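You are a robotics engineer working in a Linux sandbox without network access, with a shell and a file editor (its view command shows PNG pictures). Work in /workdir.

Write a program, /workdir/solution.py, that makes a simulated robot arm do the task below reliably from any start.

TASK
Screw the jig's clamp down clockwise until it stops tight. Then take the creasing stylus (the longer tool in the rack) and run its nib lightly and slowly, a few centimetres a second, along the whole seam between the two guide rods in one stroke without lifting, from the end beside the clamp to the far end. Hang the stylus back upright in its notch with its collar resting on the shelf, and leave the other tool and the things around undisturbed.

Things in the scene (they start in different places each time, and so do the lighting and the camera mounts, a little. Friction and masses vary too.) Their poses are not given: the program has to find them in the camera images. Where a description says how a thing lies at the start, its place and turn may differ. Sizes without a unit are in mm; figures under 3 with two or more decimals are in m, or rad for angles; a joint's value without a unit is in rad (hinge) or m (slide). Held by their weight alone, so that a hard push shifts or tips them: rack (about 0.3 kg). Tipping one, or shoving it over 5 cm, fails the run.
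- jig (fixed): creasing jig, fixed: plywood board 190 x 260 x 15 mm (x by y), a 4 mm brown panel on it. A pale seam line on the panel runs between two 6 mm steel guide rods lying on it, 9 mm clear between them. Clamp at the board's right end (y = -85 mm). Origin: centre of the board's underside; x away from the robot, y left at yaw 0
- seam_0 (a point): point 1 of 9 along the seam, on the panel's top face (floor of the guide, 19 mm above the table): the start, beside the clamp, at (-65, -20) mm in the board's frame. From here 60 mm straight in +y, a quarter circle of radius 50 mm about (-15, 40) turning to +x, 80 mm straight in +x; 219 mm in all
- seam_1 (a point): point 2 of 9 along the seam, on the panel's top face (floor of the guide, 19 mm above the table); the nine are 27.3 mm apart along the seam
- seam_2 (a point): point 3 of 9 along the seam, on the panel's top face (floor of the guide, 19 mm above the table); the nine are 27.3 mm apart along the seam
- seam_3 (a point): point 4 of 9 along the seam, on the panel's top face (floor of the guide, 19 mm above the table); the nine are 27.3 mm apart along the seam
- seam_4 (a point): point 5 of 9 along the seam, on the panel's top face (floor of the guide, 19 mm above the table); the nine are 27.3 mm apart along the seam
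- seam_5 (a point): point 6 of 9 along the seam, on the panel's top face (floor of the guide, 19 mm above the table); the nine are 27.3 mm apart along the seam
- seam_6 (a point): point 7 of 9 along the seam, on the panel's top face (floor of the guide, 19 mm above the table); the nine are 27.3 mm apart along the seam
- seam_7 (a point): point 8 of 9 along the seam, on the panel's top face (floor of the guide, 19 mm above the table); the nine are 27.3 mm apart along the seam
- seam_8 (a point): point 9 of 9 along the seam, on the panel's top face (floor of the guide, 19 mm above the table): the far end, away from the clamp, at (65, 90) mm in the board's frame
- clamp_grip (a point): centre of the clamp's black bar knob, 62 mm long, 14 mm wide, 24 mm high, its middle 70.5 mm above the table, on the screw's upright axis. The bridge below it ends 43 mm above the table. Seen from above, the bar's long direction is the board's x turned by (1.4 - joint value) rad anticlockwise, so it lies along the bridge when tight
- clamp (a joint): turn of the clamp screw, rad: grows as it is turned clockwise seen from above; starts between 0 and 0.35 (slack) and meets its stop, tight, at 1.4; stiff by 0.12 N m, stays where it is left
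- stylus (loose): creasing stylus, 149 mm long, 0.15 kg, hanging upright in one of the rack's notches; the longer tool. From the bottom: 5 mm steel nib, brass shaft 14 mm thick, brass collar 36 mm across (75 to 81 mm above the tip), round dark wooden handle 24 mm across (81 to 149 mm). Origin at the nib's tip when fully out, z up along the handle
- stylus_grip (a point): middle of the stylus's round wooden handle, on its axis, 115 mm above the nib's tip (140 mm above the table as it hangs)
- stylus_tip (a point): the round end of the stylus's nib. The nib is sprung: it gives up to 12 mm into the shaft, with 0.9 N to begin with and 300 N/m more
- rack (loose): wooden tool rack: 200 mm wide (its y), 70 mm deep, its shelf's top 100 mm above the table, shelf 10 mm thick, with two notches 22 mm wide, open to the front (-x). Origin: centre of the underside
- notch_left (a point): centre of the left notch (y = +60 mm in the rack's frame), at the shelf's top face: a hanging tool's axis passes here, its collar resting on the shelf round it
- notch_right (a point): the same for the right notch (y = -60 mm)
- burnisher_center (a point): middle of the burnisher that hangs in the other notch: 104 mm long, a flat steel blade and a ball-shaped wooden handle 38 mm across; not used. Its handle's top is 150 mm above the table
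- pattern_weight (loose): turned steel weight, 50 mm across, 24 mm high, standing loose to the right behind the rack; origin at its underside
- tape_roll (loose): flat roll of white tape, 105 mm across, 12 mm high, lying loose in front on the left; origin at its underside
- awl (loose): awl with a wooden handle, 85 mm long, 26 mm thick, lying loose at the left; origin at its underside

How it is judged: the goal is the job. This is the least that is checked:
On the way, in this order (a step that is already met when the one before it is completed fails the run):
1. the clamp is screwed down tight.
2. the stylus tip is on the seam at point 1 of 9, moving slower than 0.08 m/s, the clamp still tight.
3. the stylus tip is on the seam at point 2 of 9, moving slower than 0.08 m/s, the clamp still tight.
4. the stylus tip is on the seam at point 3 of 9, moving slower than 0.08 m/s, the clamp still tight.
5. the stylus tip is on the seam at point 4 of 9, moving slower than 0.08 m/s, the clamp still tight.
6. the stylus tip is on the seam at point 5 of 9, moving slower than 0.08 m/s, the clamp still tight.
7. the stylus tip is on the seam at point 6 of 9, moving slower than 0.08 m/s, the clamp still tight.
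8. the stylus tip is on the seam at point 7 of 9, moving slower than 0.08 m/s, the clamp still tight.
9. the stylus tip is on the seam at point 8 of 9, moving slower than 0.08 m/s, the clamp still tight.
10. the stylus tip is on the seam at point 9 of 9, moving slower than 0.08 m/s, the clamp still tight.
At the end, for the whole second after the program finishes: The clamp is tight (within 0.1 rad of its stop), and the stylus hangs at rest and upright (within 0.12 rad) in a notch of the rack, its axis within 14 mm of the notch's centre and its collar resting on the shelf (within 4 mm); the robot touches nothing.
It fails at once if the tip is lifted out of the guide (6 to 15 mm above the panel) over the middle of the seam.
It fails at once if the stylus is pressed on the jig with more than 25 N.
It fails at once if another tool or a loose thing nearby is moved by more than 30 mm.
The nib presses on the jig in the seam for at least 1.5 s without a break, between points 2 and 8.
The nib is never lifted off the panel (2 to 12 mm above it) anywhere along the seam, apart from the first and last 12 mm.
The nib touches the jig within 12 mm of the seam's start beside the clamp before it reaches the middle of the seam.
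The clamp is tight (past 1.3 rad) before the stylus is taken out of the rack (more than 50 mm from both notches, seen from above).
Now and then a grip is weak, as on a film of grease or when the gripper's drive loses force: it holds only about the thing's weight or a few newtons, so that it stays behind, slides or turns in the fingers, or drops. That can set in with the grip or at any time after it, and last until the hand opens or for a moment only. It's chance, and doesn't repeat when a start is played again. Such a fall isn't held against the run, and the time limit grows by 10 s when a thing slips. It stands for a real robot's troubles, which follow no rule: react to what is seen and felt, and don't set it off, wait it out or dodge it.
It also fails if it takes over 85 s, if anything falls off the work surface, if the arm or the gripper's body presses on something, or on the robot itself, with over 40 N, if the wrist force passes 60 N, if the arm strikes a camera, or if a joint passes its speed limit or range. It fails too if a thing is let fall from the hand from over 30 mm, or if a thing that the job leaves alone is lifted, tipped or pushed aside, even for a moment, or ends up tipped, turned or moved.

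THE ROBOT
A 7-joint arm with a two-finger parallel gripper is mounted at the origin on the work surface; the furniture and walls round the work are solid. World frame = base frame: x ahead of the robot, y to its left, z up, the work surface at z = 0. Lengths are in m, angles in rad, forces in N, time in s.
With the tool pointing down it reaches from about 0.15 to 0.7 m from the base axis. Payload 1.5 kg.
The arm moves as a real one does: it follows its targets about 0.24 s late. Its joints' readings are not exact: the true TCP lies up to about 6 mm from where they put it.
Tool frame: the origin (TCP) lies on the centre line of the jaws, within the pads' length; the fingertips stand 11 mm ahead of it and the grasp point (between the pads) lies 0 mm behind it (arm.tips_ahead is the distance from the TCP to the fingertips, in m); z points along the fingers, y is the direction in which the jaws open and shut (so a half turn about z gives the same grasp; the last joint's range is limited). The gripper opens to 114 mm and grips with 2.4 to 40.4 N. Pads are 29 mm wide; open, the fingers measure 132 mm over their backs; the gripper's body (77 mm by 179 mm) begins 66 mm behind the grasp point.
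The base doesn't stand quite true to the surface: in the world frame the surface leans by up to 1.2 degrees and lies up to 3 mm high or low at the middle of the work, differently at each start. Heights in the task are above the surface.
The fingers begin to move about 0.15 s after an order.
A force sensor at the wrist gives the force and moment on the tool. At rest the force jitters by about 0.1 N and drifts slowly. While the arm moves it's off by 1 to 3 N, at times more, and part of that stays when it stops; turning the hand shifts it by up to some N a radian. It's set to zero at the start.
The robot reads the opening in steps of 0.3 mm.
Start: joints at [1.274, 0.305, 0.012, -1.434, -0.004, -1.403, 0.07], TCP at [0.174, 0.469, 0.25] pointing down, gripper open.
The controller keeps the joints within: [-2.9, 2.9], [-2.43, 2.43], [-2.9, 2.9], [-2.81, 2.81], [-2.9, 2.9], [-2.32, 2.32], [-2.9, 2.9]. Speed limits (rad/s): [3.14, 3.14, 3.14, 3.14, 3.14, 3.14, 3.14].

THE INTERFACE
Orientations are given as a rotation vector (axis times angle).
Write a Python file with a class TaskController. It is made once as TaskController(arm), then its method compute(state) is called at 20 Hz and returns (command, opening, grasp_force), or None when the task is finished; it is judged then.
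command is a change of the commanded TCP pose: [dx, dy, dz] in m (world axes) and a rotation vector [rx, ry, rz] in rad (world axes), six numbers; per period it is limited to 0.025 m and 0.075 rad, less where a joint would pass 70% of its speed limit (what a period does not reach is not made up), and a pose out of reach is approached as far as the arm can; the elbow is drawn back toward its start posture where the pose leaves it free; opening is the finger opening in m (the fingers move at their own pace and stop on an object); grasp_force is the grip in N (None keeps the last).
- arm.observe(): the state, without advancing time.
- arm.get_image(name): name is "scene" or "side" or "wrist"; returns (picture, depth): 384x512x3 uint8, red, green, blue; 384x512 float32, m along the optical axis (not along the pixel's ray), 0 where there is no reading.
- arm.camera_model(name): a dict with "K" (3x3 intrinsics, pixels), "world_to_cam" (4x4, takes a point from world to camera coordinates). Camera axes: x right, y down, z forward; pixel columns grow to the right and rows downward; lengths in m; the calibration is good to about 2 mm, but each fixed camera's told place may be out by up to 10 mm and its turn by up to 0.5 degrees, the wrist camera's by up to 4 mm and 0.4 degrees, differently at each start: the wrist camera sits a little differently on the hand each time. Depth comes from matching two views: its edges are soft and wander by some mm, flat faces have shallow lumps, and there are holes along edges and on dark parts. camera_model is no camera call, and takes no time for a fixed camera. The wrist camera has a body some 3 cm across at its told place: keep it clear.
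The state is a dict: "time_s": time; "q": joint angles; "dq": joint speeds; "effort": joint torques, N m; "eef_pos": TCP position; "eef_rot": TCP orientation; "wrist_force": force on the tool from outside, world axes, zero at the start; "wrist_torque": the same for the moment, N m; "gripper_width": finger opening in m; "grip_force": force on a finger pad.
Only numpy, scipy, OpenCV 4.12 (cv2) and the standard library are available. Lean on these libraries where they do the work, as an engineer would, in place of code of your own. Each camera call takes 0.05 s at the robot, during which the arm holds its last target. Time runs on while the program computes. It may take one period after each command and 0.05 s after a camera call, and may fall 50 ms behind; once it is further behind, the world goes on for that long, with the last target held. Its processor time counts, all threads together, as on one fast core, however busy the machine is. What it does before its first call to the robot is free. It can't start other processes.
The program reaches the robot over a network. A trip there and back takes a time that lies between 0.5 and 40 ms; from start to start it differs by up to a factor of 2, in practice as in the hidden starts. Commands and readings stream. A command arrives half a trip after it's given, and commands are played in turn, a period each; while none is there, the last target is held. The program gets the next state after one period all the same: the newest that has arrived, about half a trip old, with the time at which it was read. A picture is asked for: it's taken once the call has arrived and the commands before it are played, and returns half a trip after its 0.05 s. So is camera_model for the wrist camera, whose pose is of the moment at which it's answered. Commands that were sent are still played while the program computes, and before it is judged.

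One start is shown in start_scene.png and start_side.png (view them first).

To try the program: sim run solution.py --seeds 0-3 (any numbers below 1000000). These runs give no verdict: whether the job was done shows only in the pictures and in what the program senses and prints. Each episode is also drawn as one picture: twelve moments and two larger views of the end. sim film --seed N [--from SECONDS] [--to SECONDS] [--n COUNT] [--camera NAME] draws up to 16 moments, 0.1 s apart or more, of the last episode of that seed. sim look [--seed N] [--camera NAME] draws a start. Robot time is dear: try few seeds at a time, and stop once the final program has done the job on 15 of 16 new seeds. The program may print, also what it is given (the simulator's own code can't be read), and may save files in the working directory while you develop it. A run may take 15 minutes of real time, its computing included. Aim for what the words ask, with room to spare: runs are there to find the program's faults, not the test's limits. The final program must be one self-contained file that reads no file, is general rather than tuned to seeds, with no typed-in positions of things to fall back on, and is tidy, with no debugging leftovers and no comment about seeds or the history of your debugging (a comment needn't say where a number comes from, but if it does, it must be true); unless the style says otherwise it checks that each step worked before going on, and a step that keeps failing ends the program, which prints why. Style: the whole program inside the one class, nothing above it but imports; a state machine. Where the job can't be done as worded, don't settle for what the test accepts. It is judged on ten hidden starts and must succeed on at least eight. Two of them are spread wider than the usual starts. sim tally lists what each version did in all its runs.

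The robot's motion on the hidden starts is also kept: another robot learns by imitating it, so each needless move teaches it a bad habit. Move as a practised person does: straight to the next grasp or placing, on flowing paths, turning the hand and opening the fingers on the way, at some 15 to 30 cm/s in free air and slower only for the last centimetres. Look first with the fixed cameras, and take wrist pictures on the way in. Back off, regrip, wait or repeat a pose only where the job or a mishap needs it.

View /workdir/start_scene.png

View /workdir/start_side.png

```bash
cd /workdir; ls -la; sim --help; sim run --help; sim look --help; sim film --help; nproc; python -V; python -c "import matplotlib"
```

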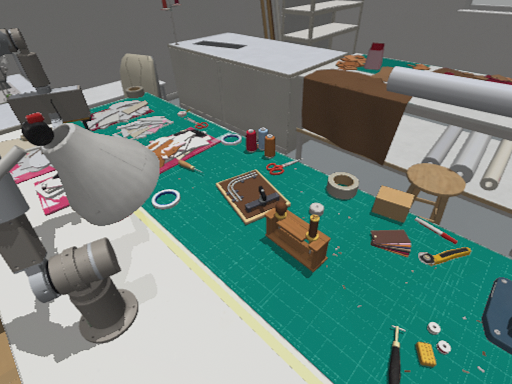

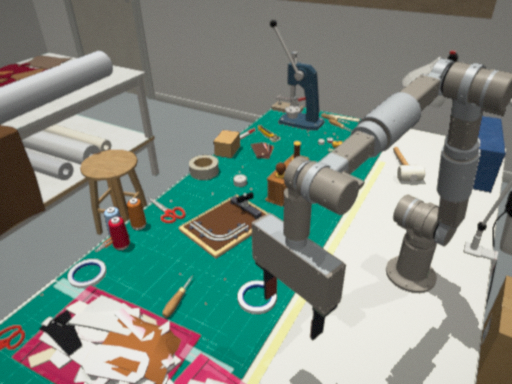

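```text
total 608
drwxr-xr-x  3 agent agent   4096 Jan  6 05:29 .
drwxr-xr-x 23 root  root    4096 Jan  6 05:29 ..
drwxr-xr-x  2 agent agent   4096 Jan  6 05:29 pics
-rw-r--r--  1 agent agent 294675 Jan  1  1970 start_scene.png
-rw-r--r--  1 agent agent 315205 Jan  1  1970 start_side.png
usage: sim [-h] {run,look,film,tally} ...

positional arguments:
  {run,look,film,tally}

options:
  -h, --help            show this help message and exit
usage: sim run [-h] [--seeds SEEDS] [--film] program

positional arguments:
  program

options:
  -h, --help     show this help message and exit
  --seeds SEEDS
  --film
usage: sim look [-h] [--seed SEED] [--camera CAMERA]

options:
  -h, --help       show this help message and exit
  --seed SEED
  --camera CAMERA
usage: sim film [-h] [--seed SEED] [--from START] [--to STOP] [--n N]
                [--camera CAMERA]

options:
  -h, --help       show this help message and exit
  --seed SEED
  --from START
  --to STOP
  --n N
  --camera CAMERA
4
Python 3.13.15
Traceback (most recent call last):
  File "<string>", line 1, in <module>
    import matplotlib
ModuleNotFoundError: No module named 'matplotlib'
```

```bash
cd /workdir; mkdir -p data; cat > probe.py <<'E'
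import numpy as np, pickle, time, os
class TaskController:
    def __init__(s, arm):
        s.arm=arm
    def compute(s, st):
        d={'st':st}
        for n in ('scene','side','wrist'):
            d[n]=(s.arm.get_image(n), s.arm.camera_model(n))
        print(st, [a for a in dir(s.arm) if not a.startswith('_')], s.arm.tips_ahead)
        for n in ('scene','side','wrist'): print(n,d[n][1])
        k=len(os.listdir('data'))
        pickle.dump(d,open('data/p%d.pkl'%k,'wb'))
        return None
E
sim run probe.py --seeds 0-5 | head -150; ls data pics; sim tally
```

```text
seed 0: ran (1.47 s)
  peaks (forces smoothed over 0.04 s; joint_speed as a share of its limit): {'wrist_N': 0.09, 'joint_speed': 0.0}
  printed:
    {'time_s': 0.0, 'q': array([ 1.27580062e+00,  3.04911411e-01,  1.45561924e-02, -1.43879180e+00,
           -3.34337771e-04, -1.39986443e+00,  6.81247747e-02]), 'dq': array([ 0.00083754, -0.00133235, -0.00068055, -0.00057053,  0.00474684,
            0.00152321,  0.0006148 ]), 'effort': array([-2.94180894e-02, -2.01448825e+01, -5.42279921e-01,  8.29153747e+00,
           -4.09348176e-01, -3.53541892e-02,  6.32289832e-03]), 'eef_pos': array([0.17038479, 0.46917466, 0.24750594]), 'eef_rot': array([-2.57195876, -1.80069729,  0.00635852]), 'wrist_force': array([0., 0., 0.]), 'wrist_torque': array([-0.00255689, -0.00165389, -0.00384596]), 'grip_force': 0.0, 'gripper_width': 0.114144} ['PlanningError', 'camera_model', 'get_image', 'observe', 'tips_ahead'] 0.011
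    scene {'K': array([[279.30454876,   0.        , 258.93967555],
           [  0.        , 279.30454876, 188.73785688],
           [  0.        ,   0.        ,   1.        ]]), 'world_to_cam': array([[ 0.69966768, -0.71347454, -0.03767261, -0.38910927],
           [-0.46885245, -0.41871429, -0.77772471,  0.31314112],
           [ 0.53911272,  0.56181174, -0.62747514,  0.72736561],
           [ 0.        ,  0.        ,  0.        ,  1.        ]])}
    side {'K': array([[413.73368236,   0.        , 255.64083977],
           [  0.        , 413.73368236, 182.0283967 ],
           [  0.        ,   0.        ,   1.        ]]), 'world_to_cam': array([[-0.87095787, -0.49110623, -0.01571796,  0.44321967],
           [-0.27211947,  0.50873474, -0.81678636,  0.24496386],
           [ 0.40912514, -0.70710935, -0.5767261 ,  1.19629803],
           [ 0.        ,  0.        ,  0.        ,  1.        ]])}
    wrist {'K': array([[272.64892048,   0.        , 258.76515257],
           [  0.        , 272.64892048, 189.75047201],
           [  0.        ,   0.        ,   1.        ]]), 'world_to_cam': array([[ 0.93976738, -0.3417793 , -0.00491847, -0.01953709],
           [-0.32552505, -0.89927798,  0.29211737,  0.44004706],
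           [-0.10426274, -0.27292129, -0.95636983,  0.55457226],
           [ 0.        ,  0.        ,  0.        ,  1.        ]])}
seed 1: ran (1.47 s)
  peaks (forces smoothed over 0.04 s; joint_speed as a share of its limit): {'wrist_N': 0.09, 'joint_speed': 0.0}
  printed:
    {'time_s': 0.0, 'q': array([ 1.27606034e+00,  3.04914657e-01,  1.45751854e-02, -1.43876341e+00,
           -3.11184821e-04, -1.40123440e+00,  7.32035791e-02]), 'dq': array([-0.00090401, -0.00041803,  0.0007325 ,  0.00112455, -0.00250257,
            0.00060662, -0.00113558]), 'effort': array([-3.17868760e-01, -1.97882331e+01, -7.24104596e-01,  8.32062644e+00,
           -3.81877744e-01, -2.46367031e-01,  9.94476366e-03]), 'eef_pos': array([0.17013415, 0.46882918, 0.24751456]), 'eef_rot': array([-2.57695778, -1.79499217,  0.0080363 ]), 'wrist_force': array([0., 0., 0.]), 'wrist_torque': array([ 0.00379523, -0.00868332,  0.00256905]), 'grip_force': 0.0, 'gripper_width': 0.114144} ['PlanningError', 'camera_model', 'get_image', 'observe', 'tips_ahead'] 0.011
    scene {'K': array([[279.30454876,   0.        , 258.93967555],
           [  0.        , 279.30454876, 188.73785688],
           [  0.        ,   0.        ,   1.        ]]), 'world_to_cam': array([[ 0.70539284, -0.70865725, -0.01502817, -0.40266676],
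           [-0.45927785, -0.44080768, -0.77120195,  0.32983197],
           [ 0.53989332,  0.55090243, -0.63641316,  0.7028747 ],
           [ 0.        ,  0.        ,  0.        ,  1.        ]])}
    side {'K': array([[413.73368236,   0.        , 255.64083977],
           [  0.        , 413.73368236, 182.0283967 ],
           [  0.        ,   0.        ,   1.        ]]), 'world_to_cam': array([[-0.88000091, -0.47484811,  0.01084798,  0.43953912],
           [-0.28650955,  0.51247391, -0.80949538,  0.25026675],
           [ 0.37882804, -0.71546472, -0.58702602,  1.22158226],
           [ 0.        ,  0.        ,  0.        ,  1.        ]])}
    wrist {'K': array([[272.64892048,   0.        , 258.76515257],
           [  0.        , 272.64892048, 189.75047201],
           [  0.        ,   0.        ,   1.        ]]), 'world_to_cam': array([[ 0.93806595, -0.34642455, -0.00472383, -0.01710112],
           [-0.32987854, -0.89726299,  0.29342678,  0.43911944],
           [-0.10588875, -0.27369538, -0.95596988,  0.55500564],
           [ 0.        ,  0.        ,  0.        ,  1.        ]])}
seed 2: ran (1.47 s)
  peaks (forces smoothed over 0.04 s; joint_speed as a share of its limit): {'wrist_N': 0.04, 'joint_speed': 0.0}
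  printed:
    {'time_s': 0.0, 'q': array([ 1.27191397e+00,  3.04910470e-01,  1.45587756e-02, -1.43391922e+00,
            1.33907229e-03, -1.40283026e+00,  6.79574631e-02]), 'dq': array([-2.26716845e-04, -2.77100866e-04, -7.29240544e-05,  2.81002735e-04,
            5.90143889e-03,  3.45617886e-04,  4.89563948e-03]), 'effort': array([-8.79386121e-02, -2.02352174e+01, -6.63079351e-01,  1.05093227e+01,
           -4.70040729e-01, -3.09987312e-01,  3.45911188e-03]), 'eef_pos': array([0.17197397, 0.46949997, 0.24923621]), 'eef_rot': array([-2.57351603, -1.79412425,  0.00563699]), 'wrist_force': array([0., 0., 0.]), 'wrist_torque': array([ 0.00095582,  0.00498656, -0.00271587]), 'grip_force': 0.0, 'gripper_width': 0.114144} ['PlanningError', 'camera_model', 'get_image', 'observe', 'tips_ahead'] 0.011
    scene {'K': array([[279.30454876,   0.        , 258.93967555],
           [  0.        , 279.30454876, 188.73785688],
           [  0.        ,   0.        ,   1.        ]]), 'world_to_cam': array([[ 0.70938241, -0.7047865 , -0.00725142, -0.39857147],
           [-0.44546135, -0.44034581, -0.77952534,  0.29674188],
           [ 0.5462058 ,  0.55621179, -0.62632872,  0.72610785],
           [ 0.        ,  0.        ,  0.        ,  1.        ]])}
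    side {'K': array([[413.73368236,   0.        , 255.64083977],
           [  0.        , 413.73368236, 182.0283967 ],
           [  0.        ,   0.        ,   1.        ]]), 'world_to_cam': array([[-0.86707792, -0.49697833, -0.03447356,  0.48360068],
           [-0.26744974,  0.52276701, -0.80943516,  0.24470565],
           [ 0.42029337, -0.69262341, -0.58619646,  1.19235742],
           [ 0.        ,  0.        ,  0.        ,  1.        ]])}
    wrist {'K': array([[272.64892048,   0.        , 258.76515257],
           [  0.        , 272.64892048, 189.75047201],
           [  0.        ,   0.        ,   1.        ]]), 'world_to_cam': array([[ 0.93834244, -0.34564327, -0.00664785, -0.01848562],
           [-0.32894823, -0.89860363,  0.29035249,  0.44107846],
           [-0.10633217, -0.27026327, -0.95689667,  0.55575035],
           [ 0.        ,  0.        ,  0.        ,  1.        ]])}
seed 3: ran (1.46 s)
  peaks (forces smoothed over 0.04 s; joint_speed as a share of its limit): {'wrist_N': 0.49, 'joint_speed': 0.01}
  printed:
    {'time_s': 0.0, 'q': array([ 1.27158309e+00,  3.04912422e-01,  1.45542649e-02, -1.43881715e+00,
            1.25863227e-03, -1.39992517e+00,  6.76886743e-02]), 'dq': array([ 7.98562431e-05,  1.30156436e-04,  5.78807847e-04, -1.00538975e-03,
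           -4.20082786e-03,  2.79093787e-03,  4.27572599e-03]), 'effort': array([ 3.43523403e-01, -2.01768647e+01, -3.45825287e-01,  8.27876363e+00,
           -3.52300836e-01, -3.19234808e-02,  1.36835622e-02]), 'eef_pos': array([0.17188755, 0.46855172, 0.24744414]), 'eef_rot': array([-2.57463558, -1.79480253,  0.00799796]), 'wrist_force': array([0., 0., 0.]), 'wrist_torque': array([-0.00252589, -0.00351145, -0.00536962]), 'grip_force': 0.0, 'gripper_width': 0.114144} ['PlanningError', 'camera_model', 'get_image', 'observe', 'tips_ahead'] 0.011
    scene {'K': array([[279.30454876,   0.        , 258.93967555],
           [  0.        , 279.30454876, 188.73785688],
           [  0.        ,   0.        ,   1.        ]]), 'world_to_cam': array([[ 0.73590416, -0.67626254,  0.03337734, -0.39839334],
           [-0.39747632, -0.47138751, -0.78727783,  0.29139073],
           [ 0.54814017,  0.56609433, -0.61569438,  0.71346999],
           [ 0.        ,  0.        ,  0.        ,  1.        ]])}
    side {'K': array([[413.73368236,   0.        , 255.64083977],
           [  0.        , 413.73368236, 182.0283967 ],
           [  0.        ,   0.        ,   1.        ]]), 'world_to_cam': array([[-0.84803785, -0.5299063 ,  0.00557765,  0.44889881],
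           [-0.3075775 ,  0.48360754, -0.81946313,  0.2567849 ],
           [ 0.43154129, -0.69665131, -0.57310476,  1.19335417],
           [ 0.        ,  0.        ,  0.        ,  1.        ]])}
    wrist {'K': array([[272.64892048,   0.        , 258.76515257],
           [  0.        , 272.64892048, 189.75047201],
           [  0.        ,   0.        ,   1.        ]]), 'world_to_cam': array([[ 0.93829039, -0.34579057, -0.0063258 , -0.01885038],
           [-0.32896072, -0.89797029,  0.29229128,  0.43994284],
           [-0.10675195, -0.27217317, -0.95630842,  0.55456224],
           [ 0.        ,  0.        ,  0.        ,  1.        ]])}
seed 4: ran (1.46 s)
  peaks (forces smoothed over 0.04 s; joint_speed as a share of its limit): {'wrist_N': 0.58, 'joint_speed': 0.01}
  printed:
    {'time_s': 0.0, 'q': array([ 1.27589795e+00,  3.09272385e-01,  1.44873063e-02, -1.43866958e+00,
           -7.79240714e-04, -1.39993823e+00,  6.91106159e-02]), 'dq': array([-0.00036834, -0.00212663, -0.00294812,  0.0030567 , -0.02948954,
           -0.00523551, -0.00267945]), 'effort': array([-2.77011944e-01, -1.51200208e+01, -5.80189779e-01,  8.32239653e+00,
           -3.28668557e-01, -1.96835934e-04,  1.31942756e-03]), 'eef_pos': array([0.17056151, 0.46934923, 0.24539288]), 'eef_rot': array([ 2.57342128,  1.80002279, -0.01123623]), 'wrist_force': array([0., 0., 0.]), 'wrist_torque': array([ 0.00997362, -0.00716347,  0.01071052]), 'grip_force': 0.0, 'gripper_width': 0.114144} ['PlanningError', 'camera_model', 'get_image', 'observe', 'tips_ahead'] 0.011
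    scene {'K': array([[279.30454876,   0.        , 258.93967555],
           [  0.        , 279.30454876, 188.73785688],
           [  0.        ,   0.        ,   1.        ]]), 'world_to_cam': array([[ 0.70344448, -0.71073922, -0.00395225, -0.39905904],
           [-0.47447298, -0.46544845, -0.74715001,  0.32005574],
           [ 0.52918925,  0.52745378, -0.6646437 ,  0.73028835],
           [ 0.        ,  0.        ,  0.        ,  1.        ]])}
    side {'K': array([[413.73368236,   0.        , 255.64083977],
           [  0.        , 413.73368236, 182.0283967 ],
           [  0.        ,   0.        ,   1.        ]]), 'world_to_cam': array([[-0.85538474, -0.51683948,  0.03455282,  0.44586252],
           [-0.32018924,  0.47512969, -0.81959175,  0.28813804],
           [ 0.4071803 , -0.71212972, -0.57190512,  1.21190239],
           [ 0.        ,  0.        ,  0.        ,  1.        ]])}
    wrist {'K': array([[272.64892048,   0.        , 258.76515257],
           [  0.        , 272.64892048, 189.75047201],
           [  0.        ,   0.        ,   1.        ]]), 'world_to_cam': array([[ 0.9394017 , -0.34278964, -0.00443996, -0.01927238],
           [-0.32611504, -0.89754911,  0.2967399 ,  0.43899212],
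           [-0.10570444, -0.27731003, -0.95494802,  0.55436165],
           [ 0.        ,  0.        ,  0.        ,  1.        ]])}
seed 5: ran (1.46 s)
  peaks (forces smoothed over 0.04 s; joint_speed as a share of its limit): {'wrist_N': 0.14, 'joint_speed': 0.0}
  printed:
    {'time_s': 0.0, 'q': array([ 1.27532171e+00,  3.09542096e-01,  1.45278567e-02, -1.43395459e+00,
            1.05987324e-03, -1.40283286e+00,  6.79745441e-02]), 'dq': array([ 4.95118196e-03, -1.07204191e-03,  1.41488278e-04,  1.97375493e-04,
            6.17788212e-05, -7.50532802e-04,  2.63983148e-04]), 'effort': array([-1.53598626e-01, -1.56910954e+01, -6.82278501e-01,  1.04801411e+01,
           -3.55287749e-01, -3.48091835e-01,  9.08615270e-03]), 'eef_pos': array([0.17052626, 0.47024561, 0.24691999]), 'eef_rot': array([-2.57300156, -1.80026449,  0.01114383]), 'wrist_force': array([0., 0., 0.]), 'wrist_torque': array([-0.00084288,  0.00225614,  0.00361661]), 'grip_force': 0.0, 'gripper_width': 0.114144} ['PlanningError', 'camera_model', 'get_image', 'observe', 'tips_ahead'] 0.011
    scene {'K': array([[279.30454876,   0.        , 258.93967555],
           [  0.        , 279.30454876, 188.73785688],
           [  0.        ,   0.        ,   1.        ]]), 'world_to_cam': array([[ 0.69043745, -0.72301082, -0.02348373, -0.39124808],
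           [-0.44986781, -0.40372516, -0.79663351,  0.34311647],
           [ 0.56649367,  0.56059018, -0.60400627,  0.68621241],
           [ 0.        ,  0.        ,  0.        ,  1.        ]])}
    side {'K': array([[413.73368236,   0.        , 255.64083977],
           [  0.        , 413.73368236, 182.0283967 ],
           [  0.        ,   0.        ,   1.        ]]), 'world_to_cam': array([[-0.87501688, -0.4832858 , -0.02793385,  0.46463491],
           [-0.27064126,  0.53622327, -0.79951105,  0.22824443],
           [ 0.40137112, -0.69202561, -0.60000148,  1.19243562],
           [ 0.        ,  0.        ,  0.        ,  1.        ]])}
    wrist {'K': array([[272.64892048,   0.        , 258.76515257],
           [  0.        , 272.64892048, 189.75047201],
           [  0.        ,   0.        ,   1.        ]]), 'world_to_cam': array([[ 0.93974867, -0.34181199, -0.00608283, -0.01875681],
           [-0.32494651, -0.89862559,  0.29475721,  0.44022144],
           [-0.10621773, -0.2750211 , -0.95555282,  0.55546168],
           [ 0.        ,  0.        ,  0.        ,  1.        ]])}
data:
p0.pkl
p1.pkl
p2.pkl
p3.pkl
p4.pkl
p5.pkl

pics:
version 1, probe.py: 6 runs, on seeds 0-5; peak wrist force 1 N, highest fall 0 mm, largest shift of a thing to be left alone 0 mm
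The program as it stands hasn't run.
```

```bash
cd /workdir; cat > v.py <<'E'
import pickle, numpy as np, cv2
def cloud(depth,cam):
    K=cam['K'];T=np.linalg.inv(cam['world_to_cam'])
    v,u=np.indices(depth.shape)
    P=np.stack([(u-K[0,2])/K[0,0]*depth,(v-K[1,2])/K[1,1]*depth,depth],-1)
    return P@T[:3,:3].T+T[:3,3]
E
cat > a.py <<'E'
from v import *
rows=[];rows2=[]
for k in range(6):
    d=pickle.load(open(f'data/p{k}.pkl','rb'))
    r=[]
    for n,(x,y) in (('scene',(180,140)),('side',(150,120))):
        (im,dep),cam=d[n]
        P=cloud(dep,cam)
        h=cv2.applyColorMap(np.clip((P[...,2]+.02)/.2*255,0,255).astype('u1'),cv2.COLORMAP_TURBO);h[dep==0]=0
        r+= [cv2.resize(a[y:y+150,x:x+190],None,fx=2.6,fy=2.6,interpolation=cv2.INTER_CUBIC) for a in (im[...,::-1],h)]
    rows.append(np.hstack(r))
cv2.imwrite('o1.png',np.vstack(rows[:3]));cv2.imwrite('o2.png',np.vstack(rows[3:]))
cv2.imwrite('o3.png',d['wrist'][0][0][...,::-1])
from scipy.spatial.transform import Rotation as R
for k in range(6):
    d=pickle.load(open(f'data/p{k}.pkl','rb'))
    T=np.eye(4);T[:3,:3]=R.from_rotvec(d['st']['eef_rot']).as_matrix();T[:3,3]=d['st']['eef_pos']
    if k==0: print(T, [np.linalg.inv(d[n][1]['world_to_cam'])[:3,3] for n in ('scene','side')])
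    print((np.linalg.inv(T)@np.linalg.inv(d['wrist'][1]['world_to_cam'])).round(4))
E
python a.py
```

View /workdir/o1.png

View /workdir/o2.png

View /workdir/o3.png

```text
[[ 3.45878645e-01  9.38263303e-01 -5.47151666e-03  1.71973973e-01]
 [ 9.38279160e-01 -3.45875367e-01  1.56463514e-03  4.69499970e-01]
 [-4.24423093e-04 -5.67498394e-03 -9.99983807e-01  2.49236208e-01]
 [ 0.00000000e+00  0.00000000e+00  0.00000000e+00  1.00000000e+00]] [array([ 0.0183223 , -0.5541085 ,  0.68320981]), array([-0.01637399,  0.93826968,  0.91370049])]
[[ 2.000e-04 -9.570e-01 -2.900e-01  8.340e-02]
 [ 1.000e+00  5.000e-04 -9.000e-04  2.120e-02]
 [ 1.000e-03 -2.900e-01  9.570e-01 -1.545e-01]
 [ 0.000e+00  0.000e+00  0.000e+00  1.000e+00]]
[[ 2.000e-04 -9.570e-01 -2.900e-01  8.340e-02]
 [ 1.000e+00  5.000e-04 -8.000e-04  2.120e-02]
 [ 9.000e-04 -2.900e-01  9.570e-01 -1.545e-01]
 [ 0.000e+00  0.000e+00  0.000e+00  1.000e+00]]
[[ 4.000e-04 -9.570e-01 -2.900e-01  8.340e-02]
 [ 1.000e+00  6.000e-04 -9.000e-04  2.110e-02]
 [ 1.000e-03 -2.900e-01  9.570e-01 -1.545e-01]
 [ 0.000e+00  0.000e+00  0.000e+00  1.000e+00]]
[[ 1.000e-04 -9.570e-01 -2.900e-01  8.340e-02]
 [ 1.000e+00  4.000e-04 -8.000e-04  2.130e-02]
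 [ 9.000e-04 -2.900e-01  9.570e-01 -1.545e-01]
 [ 0.000e+00  0.000e+00  0.000e+00  1.000e+00]]
[[ 2.000e-04 -9.569e-01 -2.905e-01  8.330e-02]
 [ 1.000e+00  5.000e-04 -1.100e-03  2.120e-02]
 [ 1.200e-03 -2.905e-01  9.569e-01 -1.543e-01]
 [ 0.000e+00  0.000e+00  0.000e+00  1.000e+00]]
[[ 9.000e-04 -9.570e-01 -2.899e-01  8.340e-02]
 [ 1.000e+00  1.200e-03 -6.000e-04  2.080e-02]
 [ 9.000e-04 -2.899e-01  9.571e-01 -1.545e-01]
 [ 0.000e+00  0.000e+00  0.000e+00  1.000e+00]]
```

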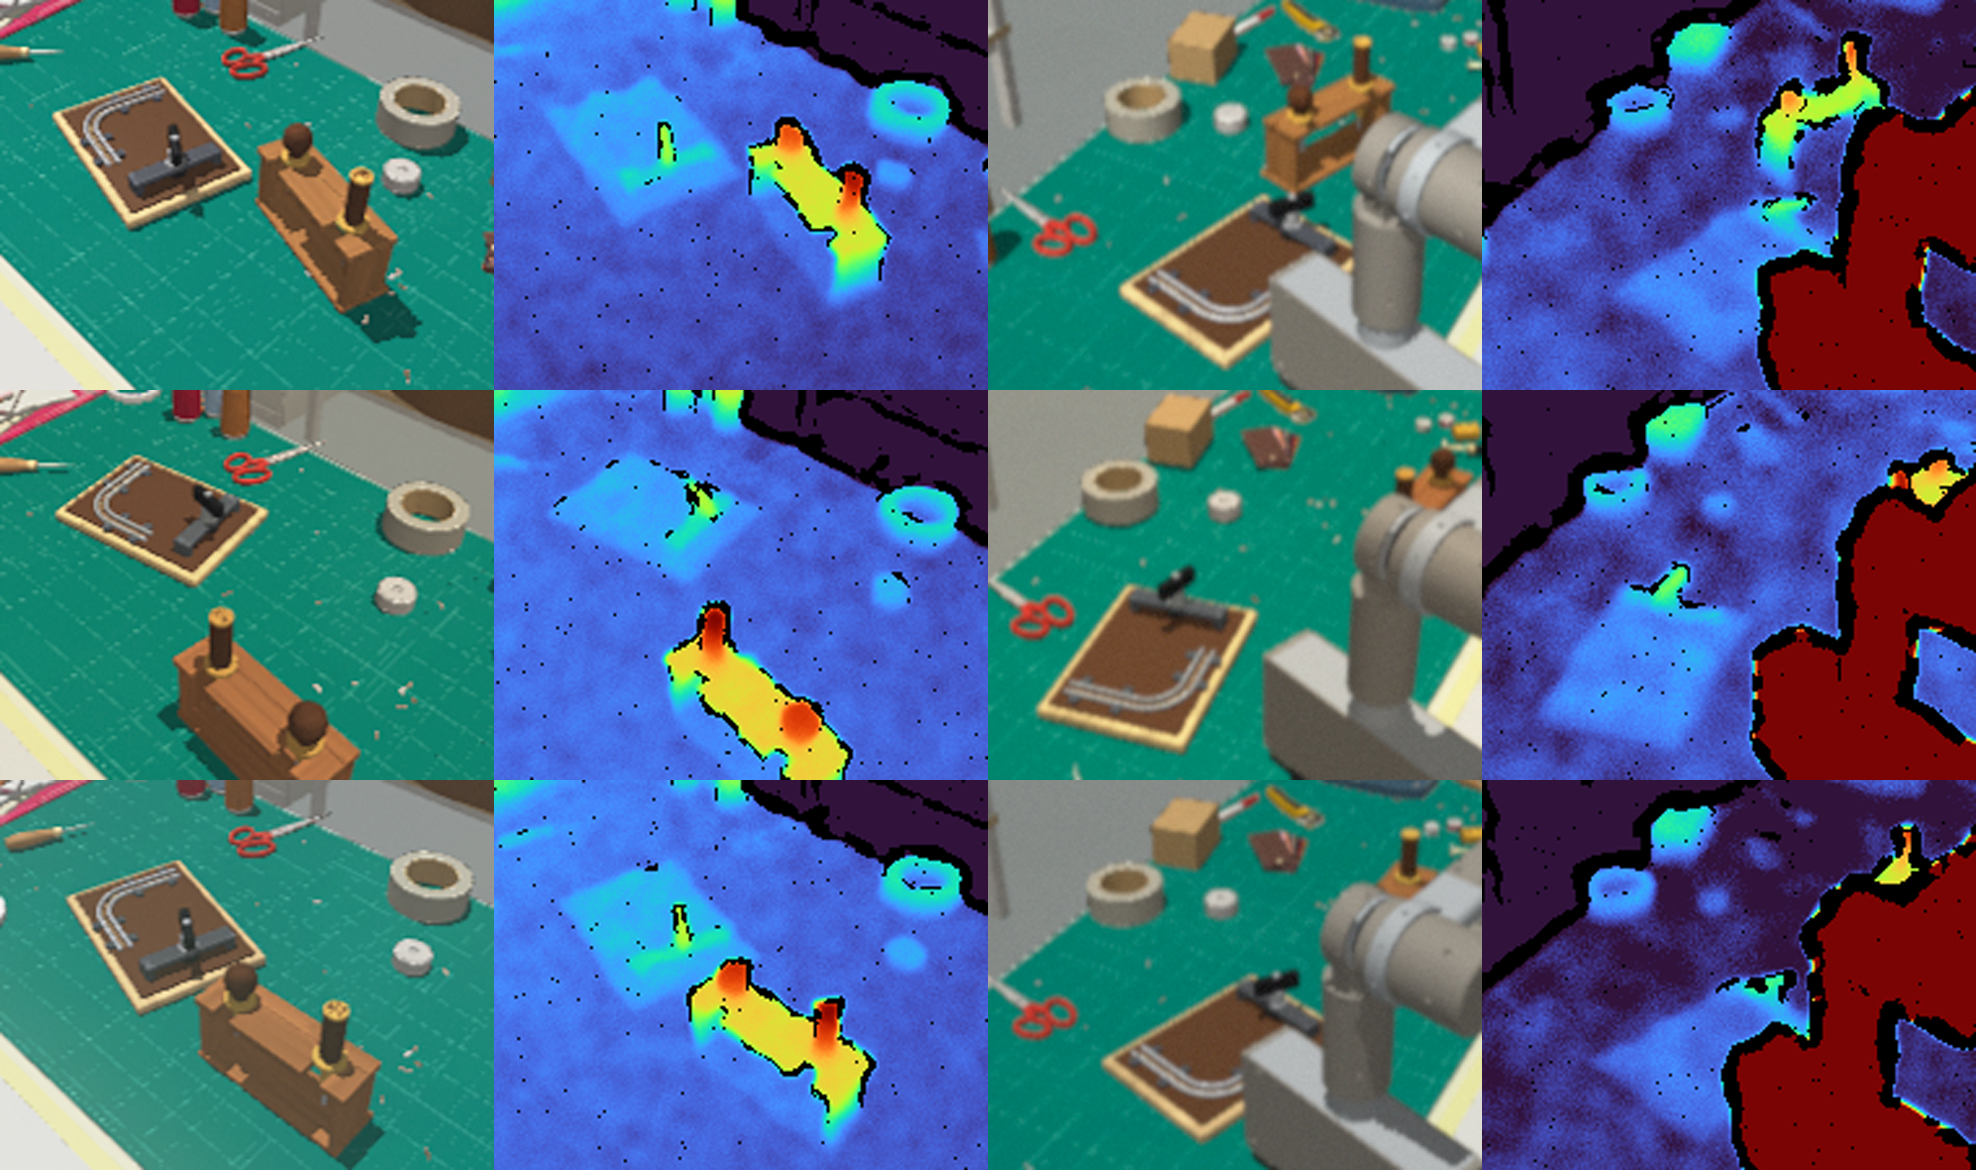

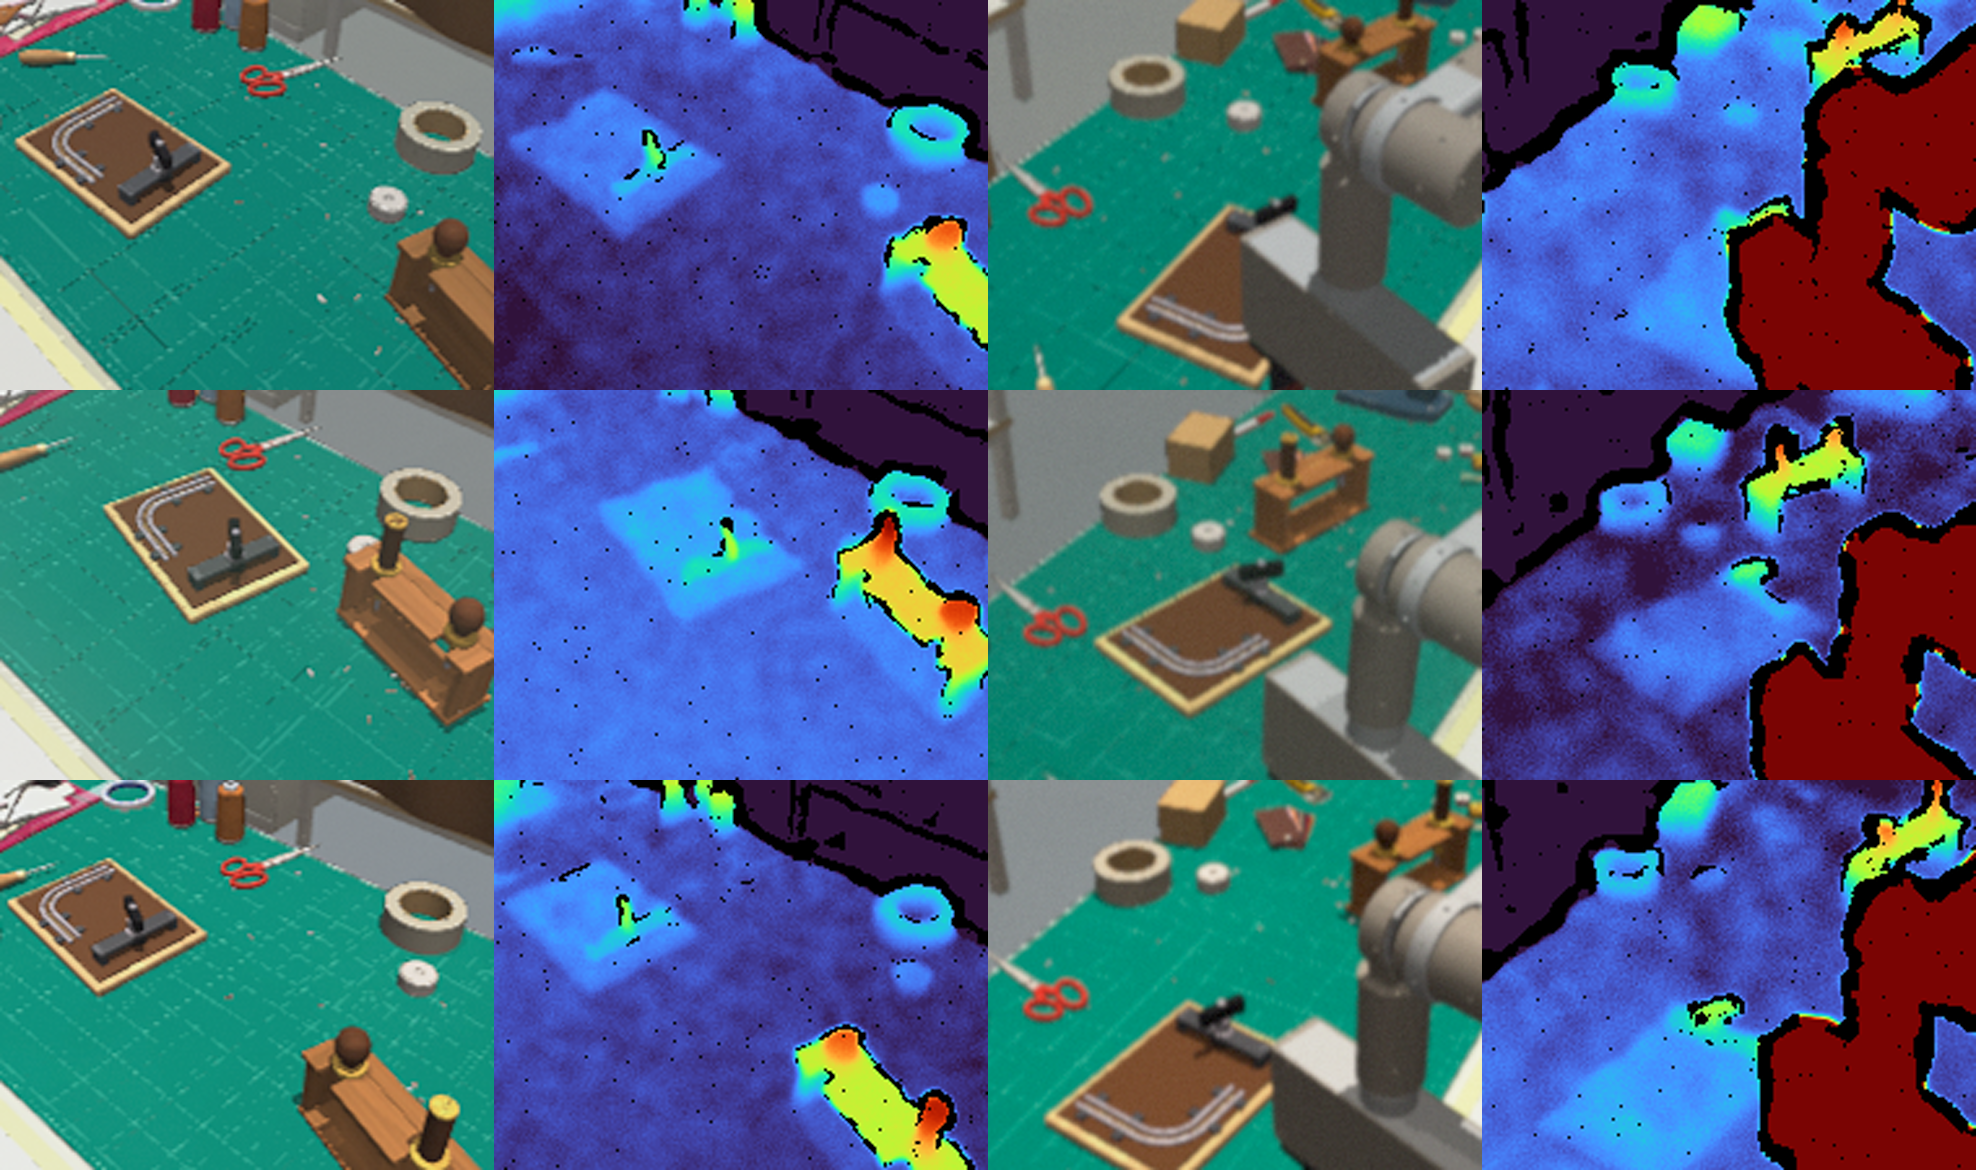

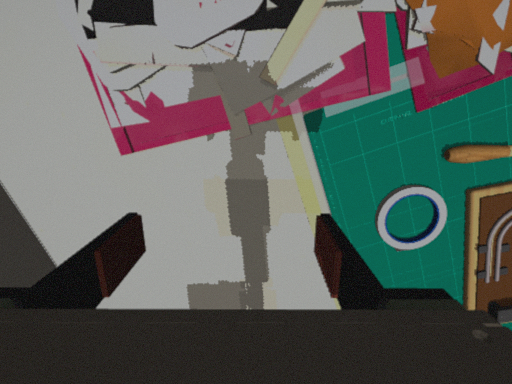

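```bash
cd /workdir; cat > a.py <<'E'
from v import *
rows=[]
for k in range(6):
    d=pickle.load(open(f'data/p{k}.pkl','rb'))
    (im,dep),cam=d['scene']
    P=cloud(dep,cam); 
    hsv=cv2.cvtColor(im,cv2.COLOR_RGB2HSV)
    g=(hsv[...,0]>70)&(hsv[...,0]<95)&(hsv[...,1]>120)&(dep>0)&(abs(P[...,2])<.04)&(np.hypot(P[...,0],P[...,1])<.8)
    Q=P[g];c=np.linalg.lstsq(np.c_[Q[:,:2],np.ones(len(Q))],Q[:,2],rcond=None)[0];print(c)
    h=P[...,2]-P[...,:2]@c[:2]-c[2]
    m=(dep>0)
    o=np.zeros((600,500,3),'u1');o2=o.copy()
    idx=np.argsort(h[m]);p=P[m][idx];col=im[m][idx][:,::-1];hh=h[m][idx]
    hc=cv2.applyColorMap(np.clip((hh+.01)/.2*255,0,255).astype('u1')[:,None],cv2.COLORMAP_TURBO)[:,0]
    for a,b,cc in zip(p,col,hc):
        if a[2]>.25: continue
        u,v=int((a[0]-.05)/.0015),int((.4-a[1])/.0015)
        if 0<=u<500 and 0<=v<600: cv2.circle(o,(u,v),2,b.tolist(),-1);cv2.circle(o2,(u,v),1,cc.tolist(),-1)
    rows.append(np.hstack([o,o2]))
cv2.imwrite('o1.png',np.vstack([np.hstack(rows[i:i+2]) for i in (0,2,4)]))
E
python a.py
```

View /workdir/o1.png

```text
[ 4.61801435e-03  2.27173477e-02 -3.65031006e-05]
[-0.01275268  0.00569843  0.01215158]
[-0.00550398  0.01869149  0.00985551]
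[ 0.02476261  0.00218357 -0.02078924]
[-0.0144701  -0.00396881  0.01265422]
[-0.00329391  0.01462879 -0.00417663]
```

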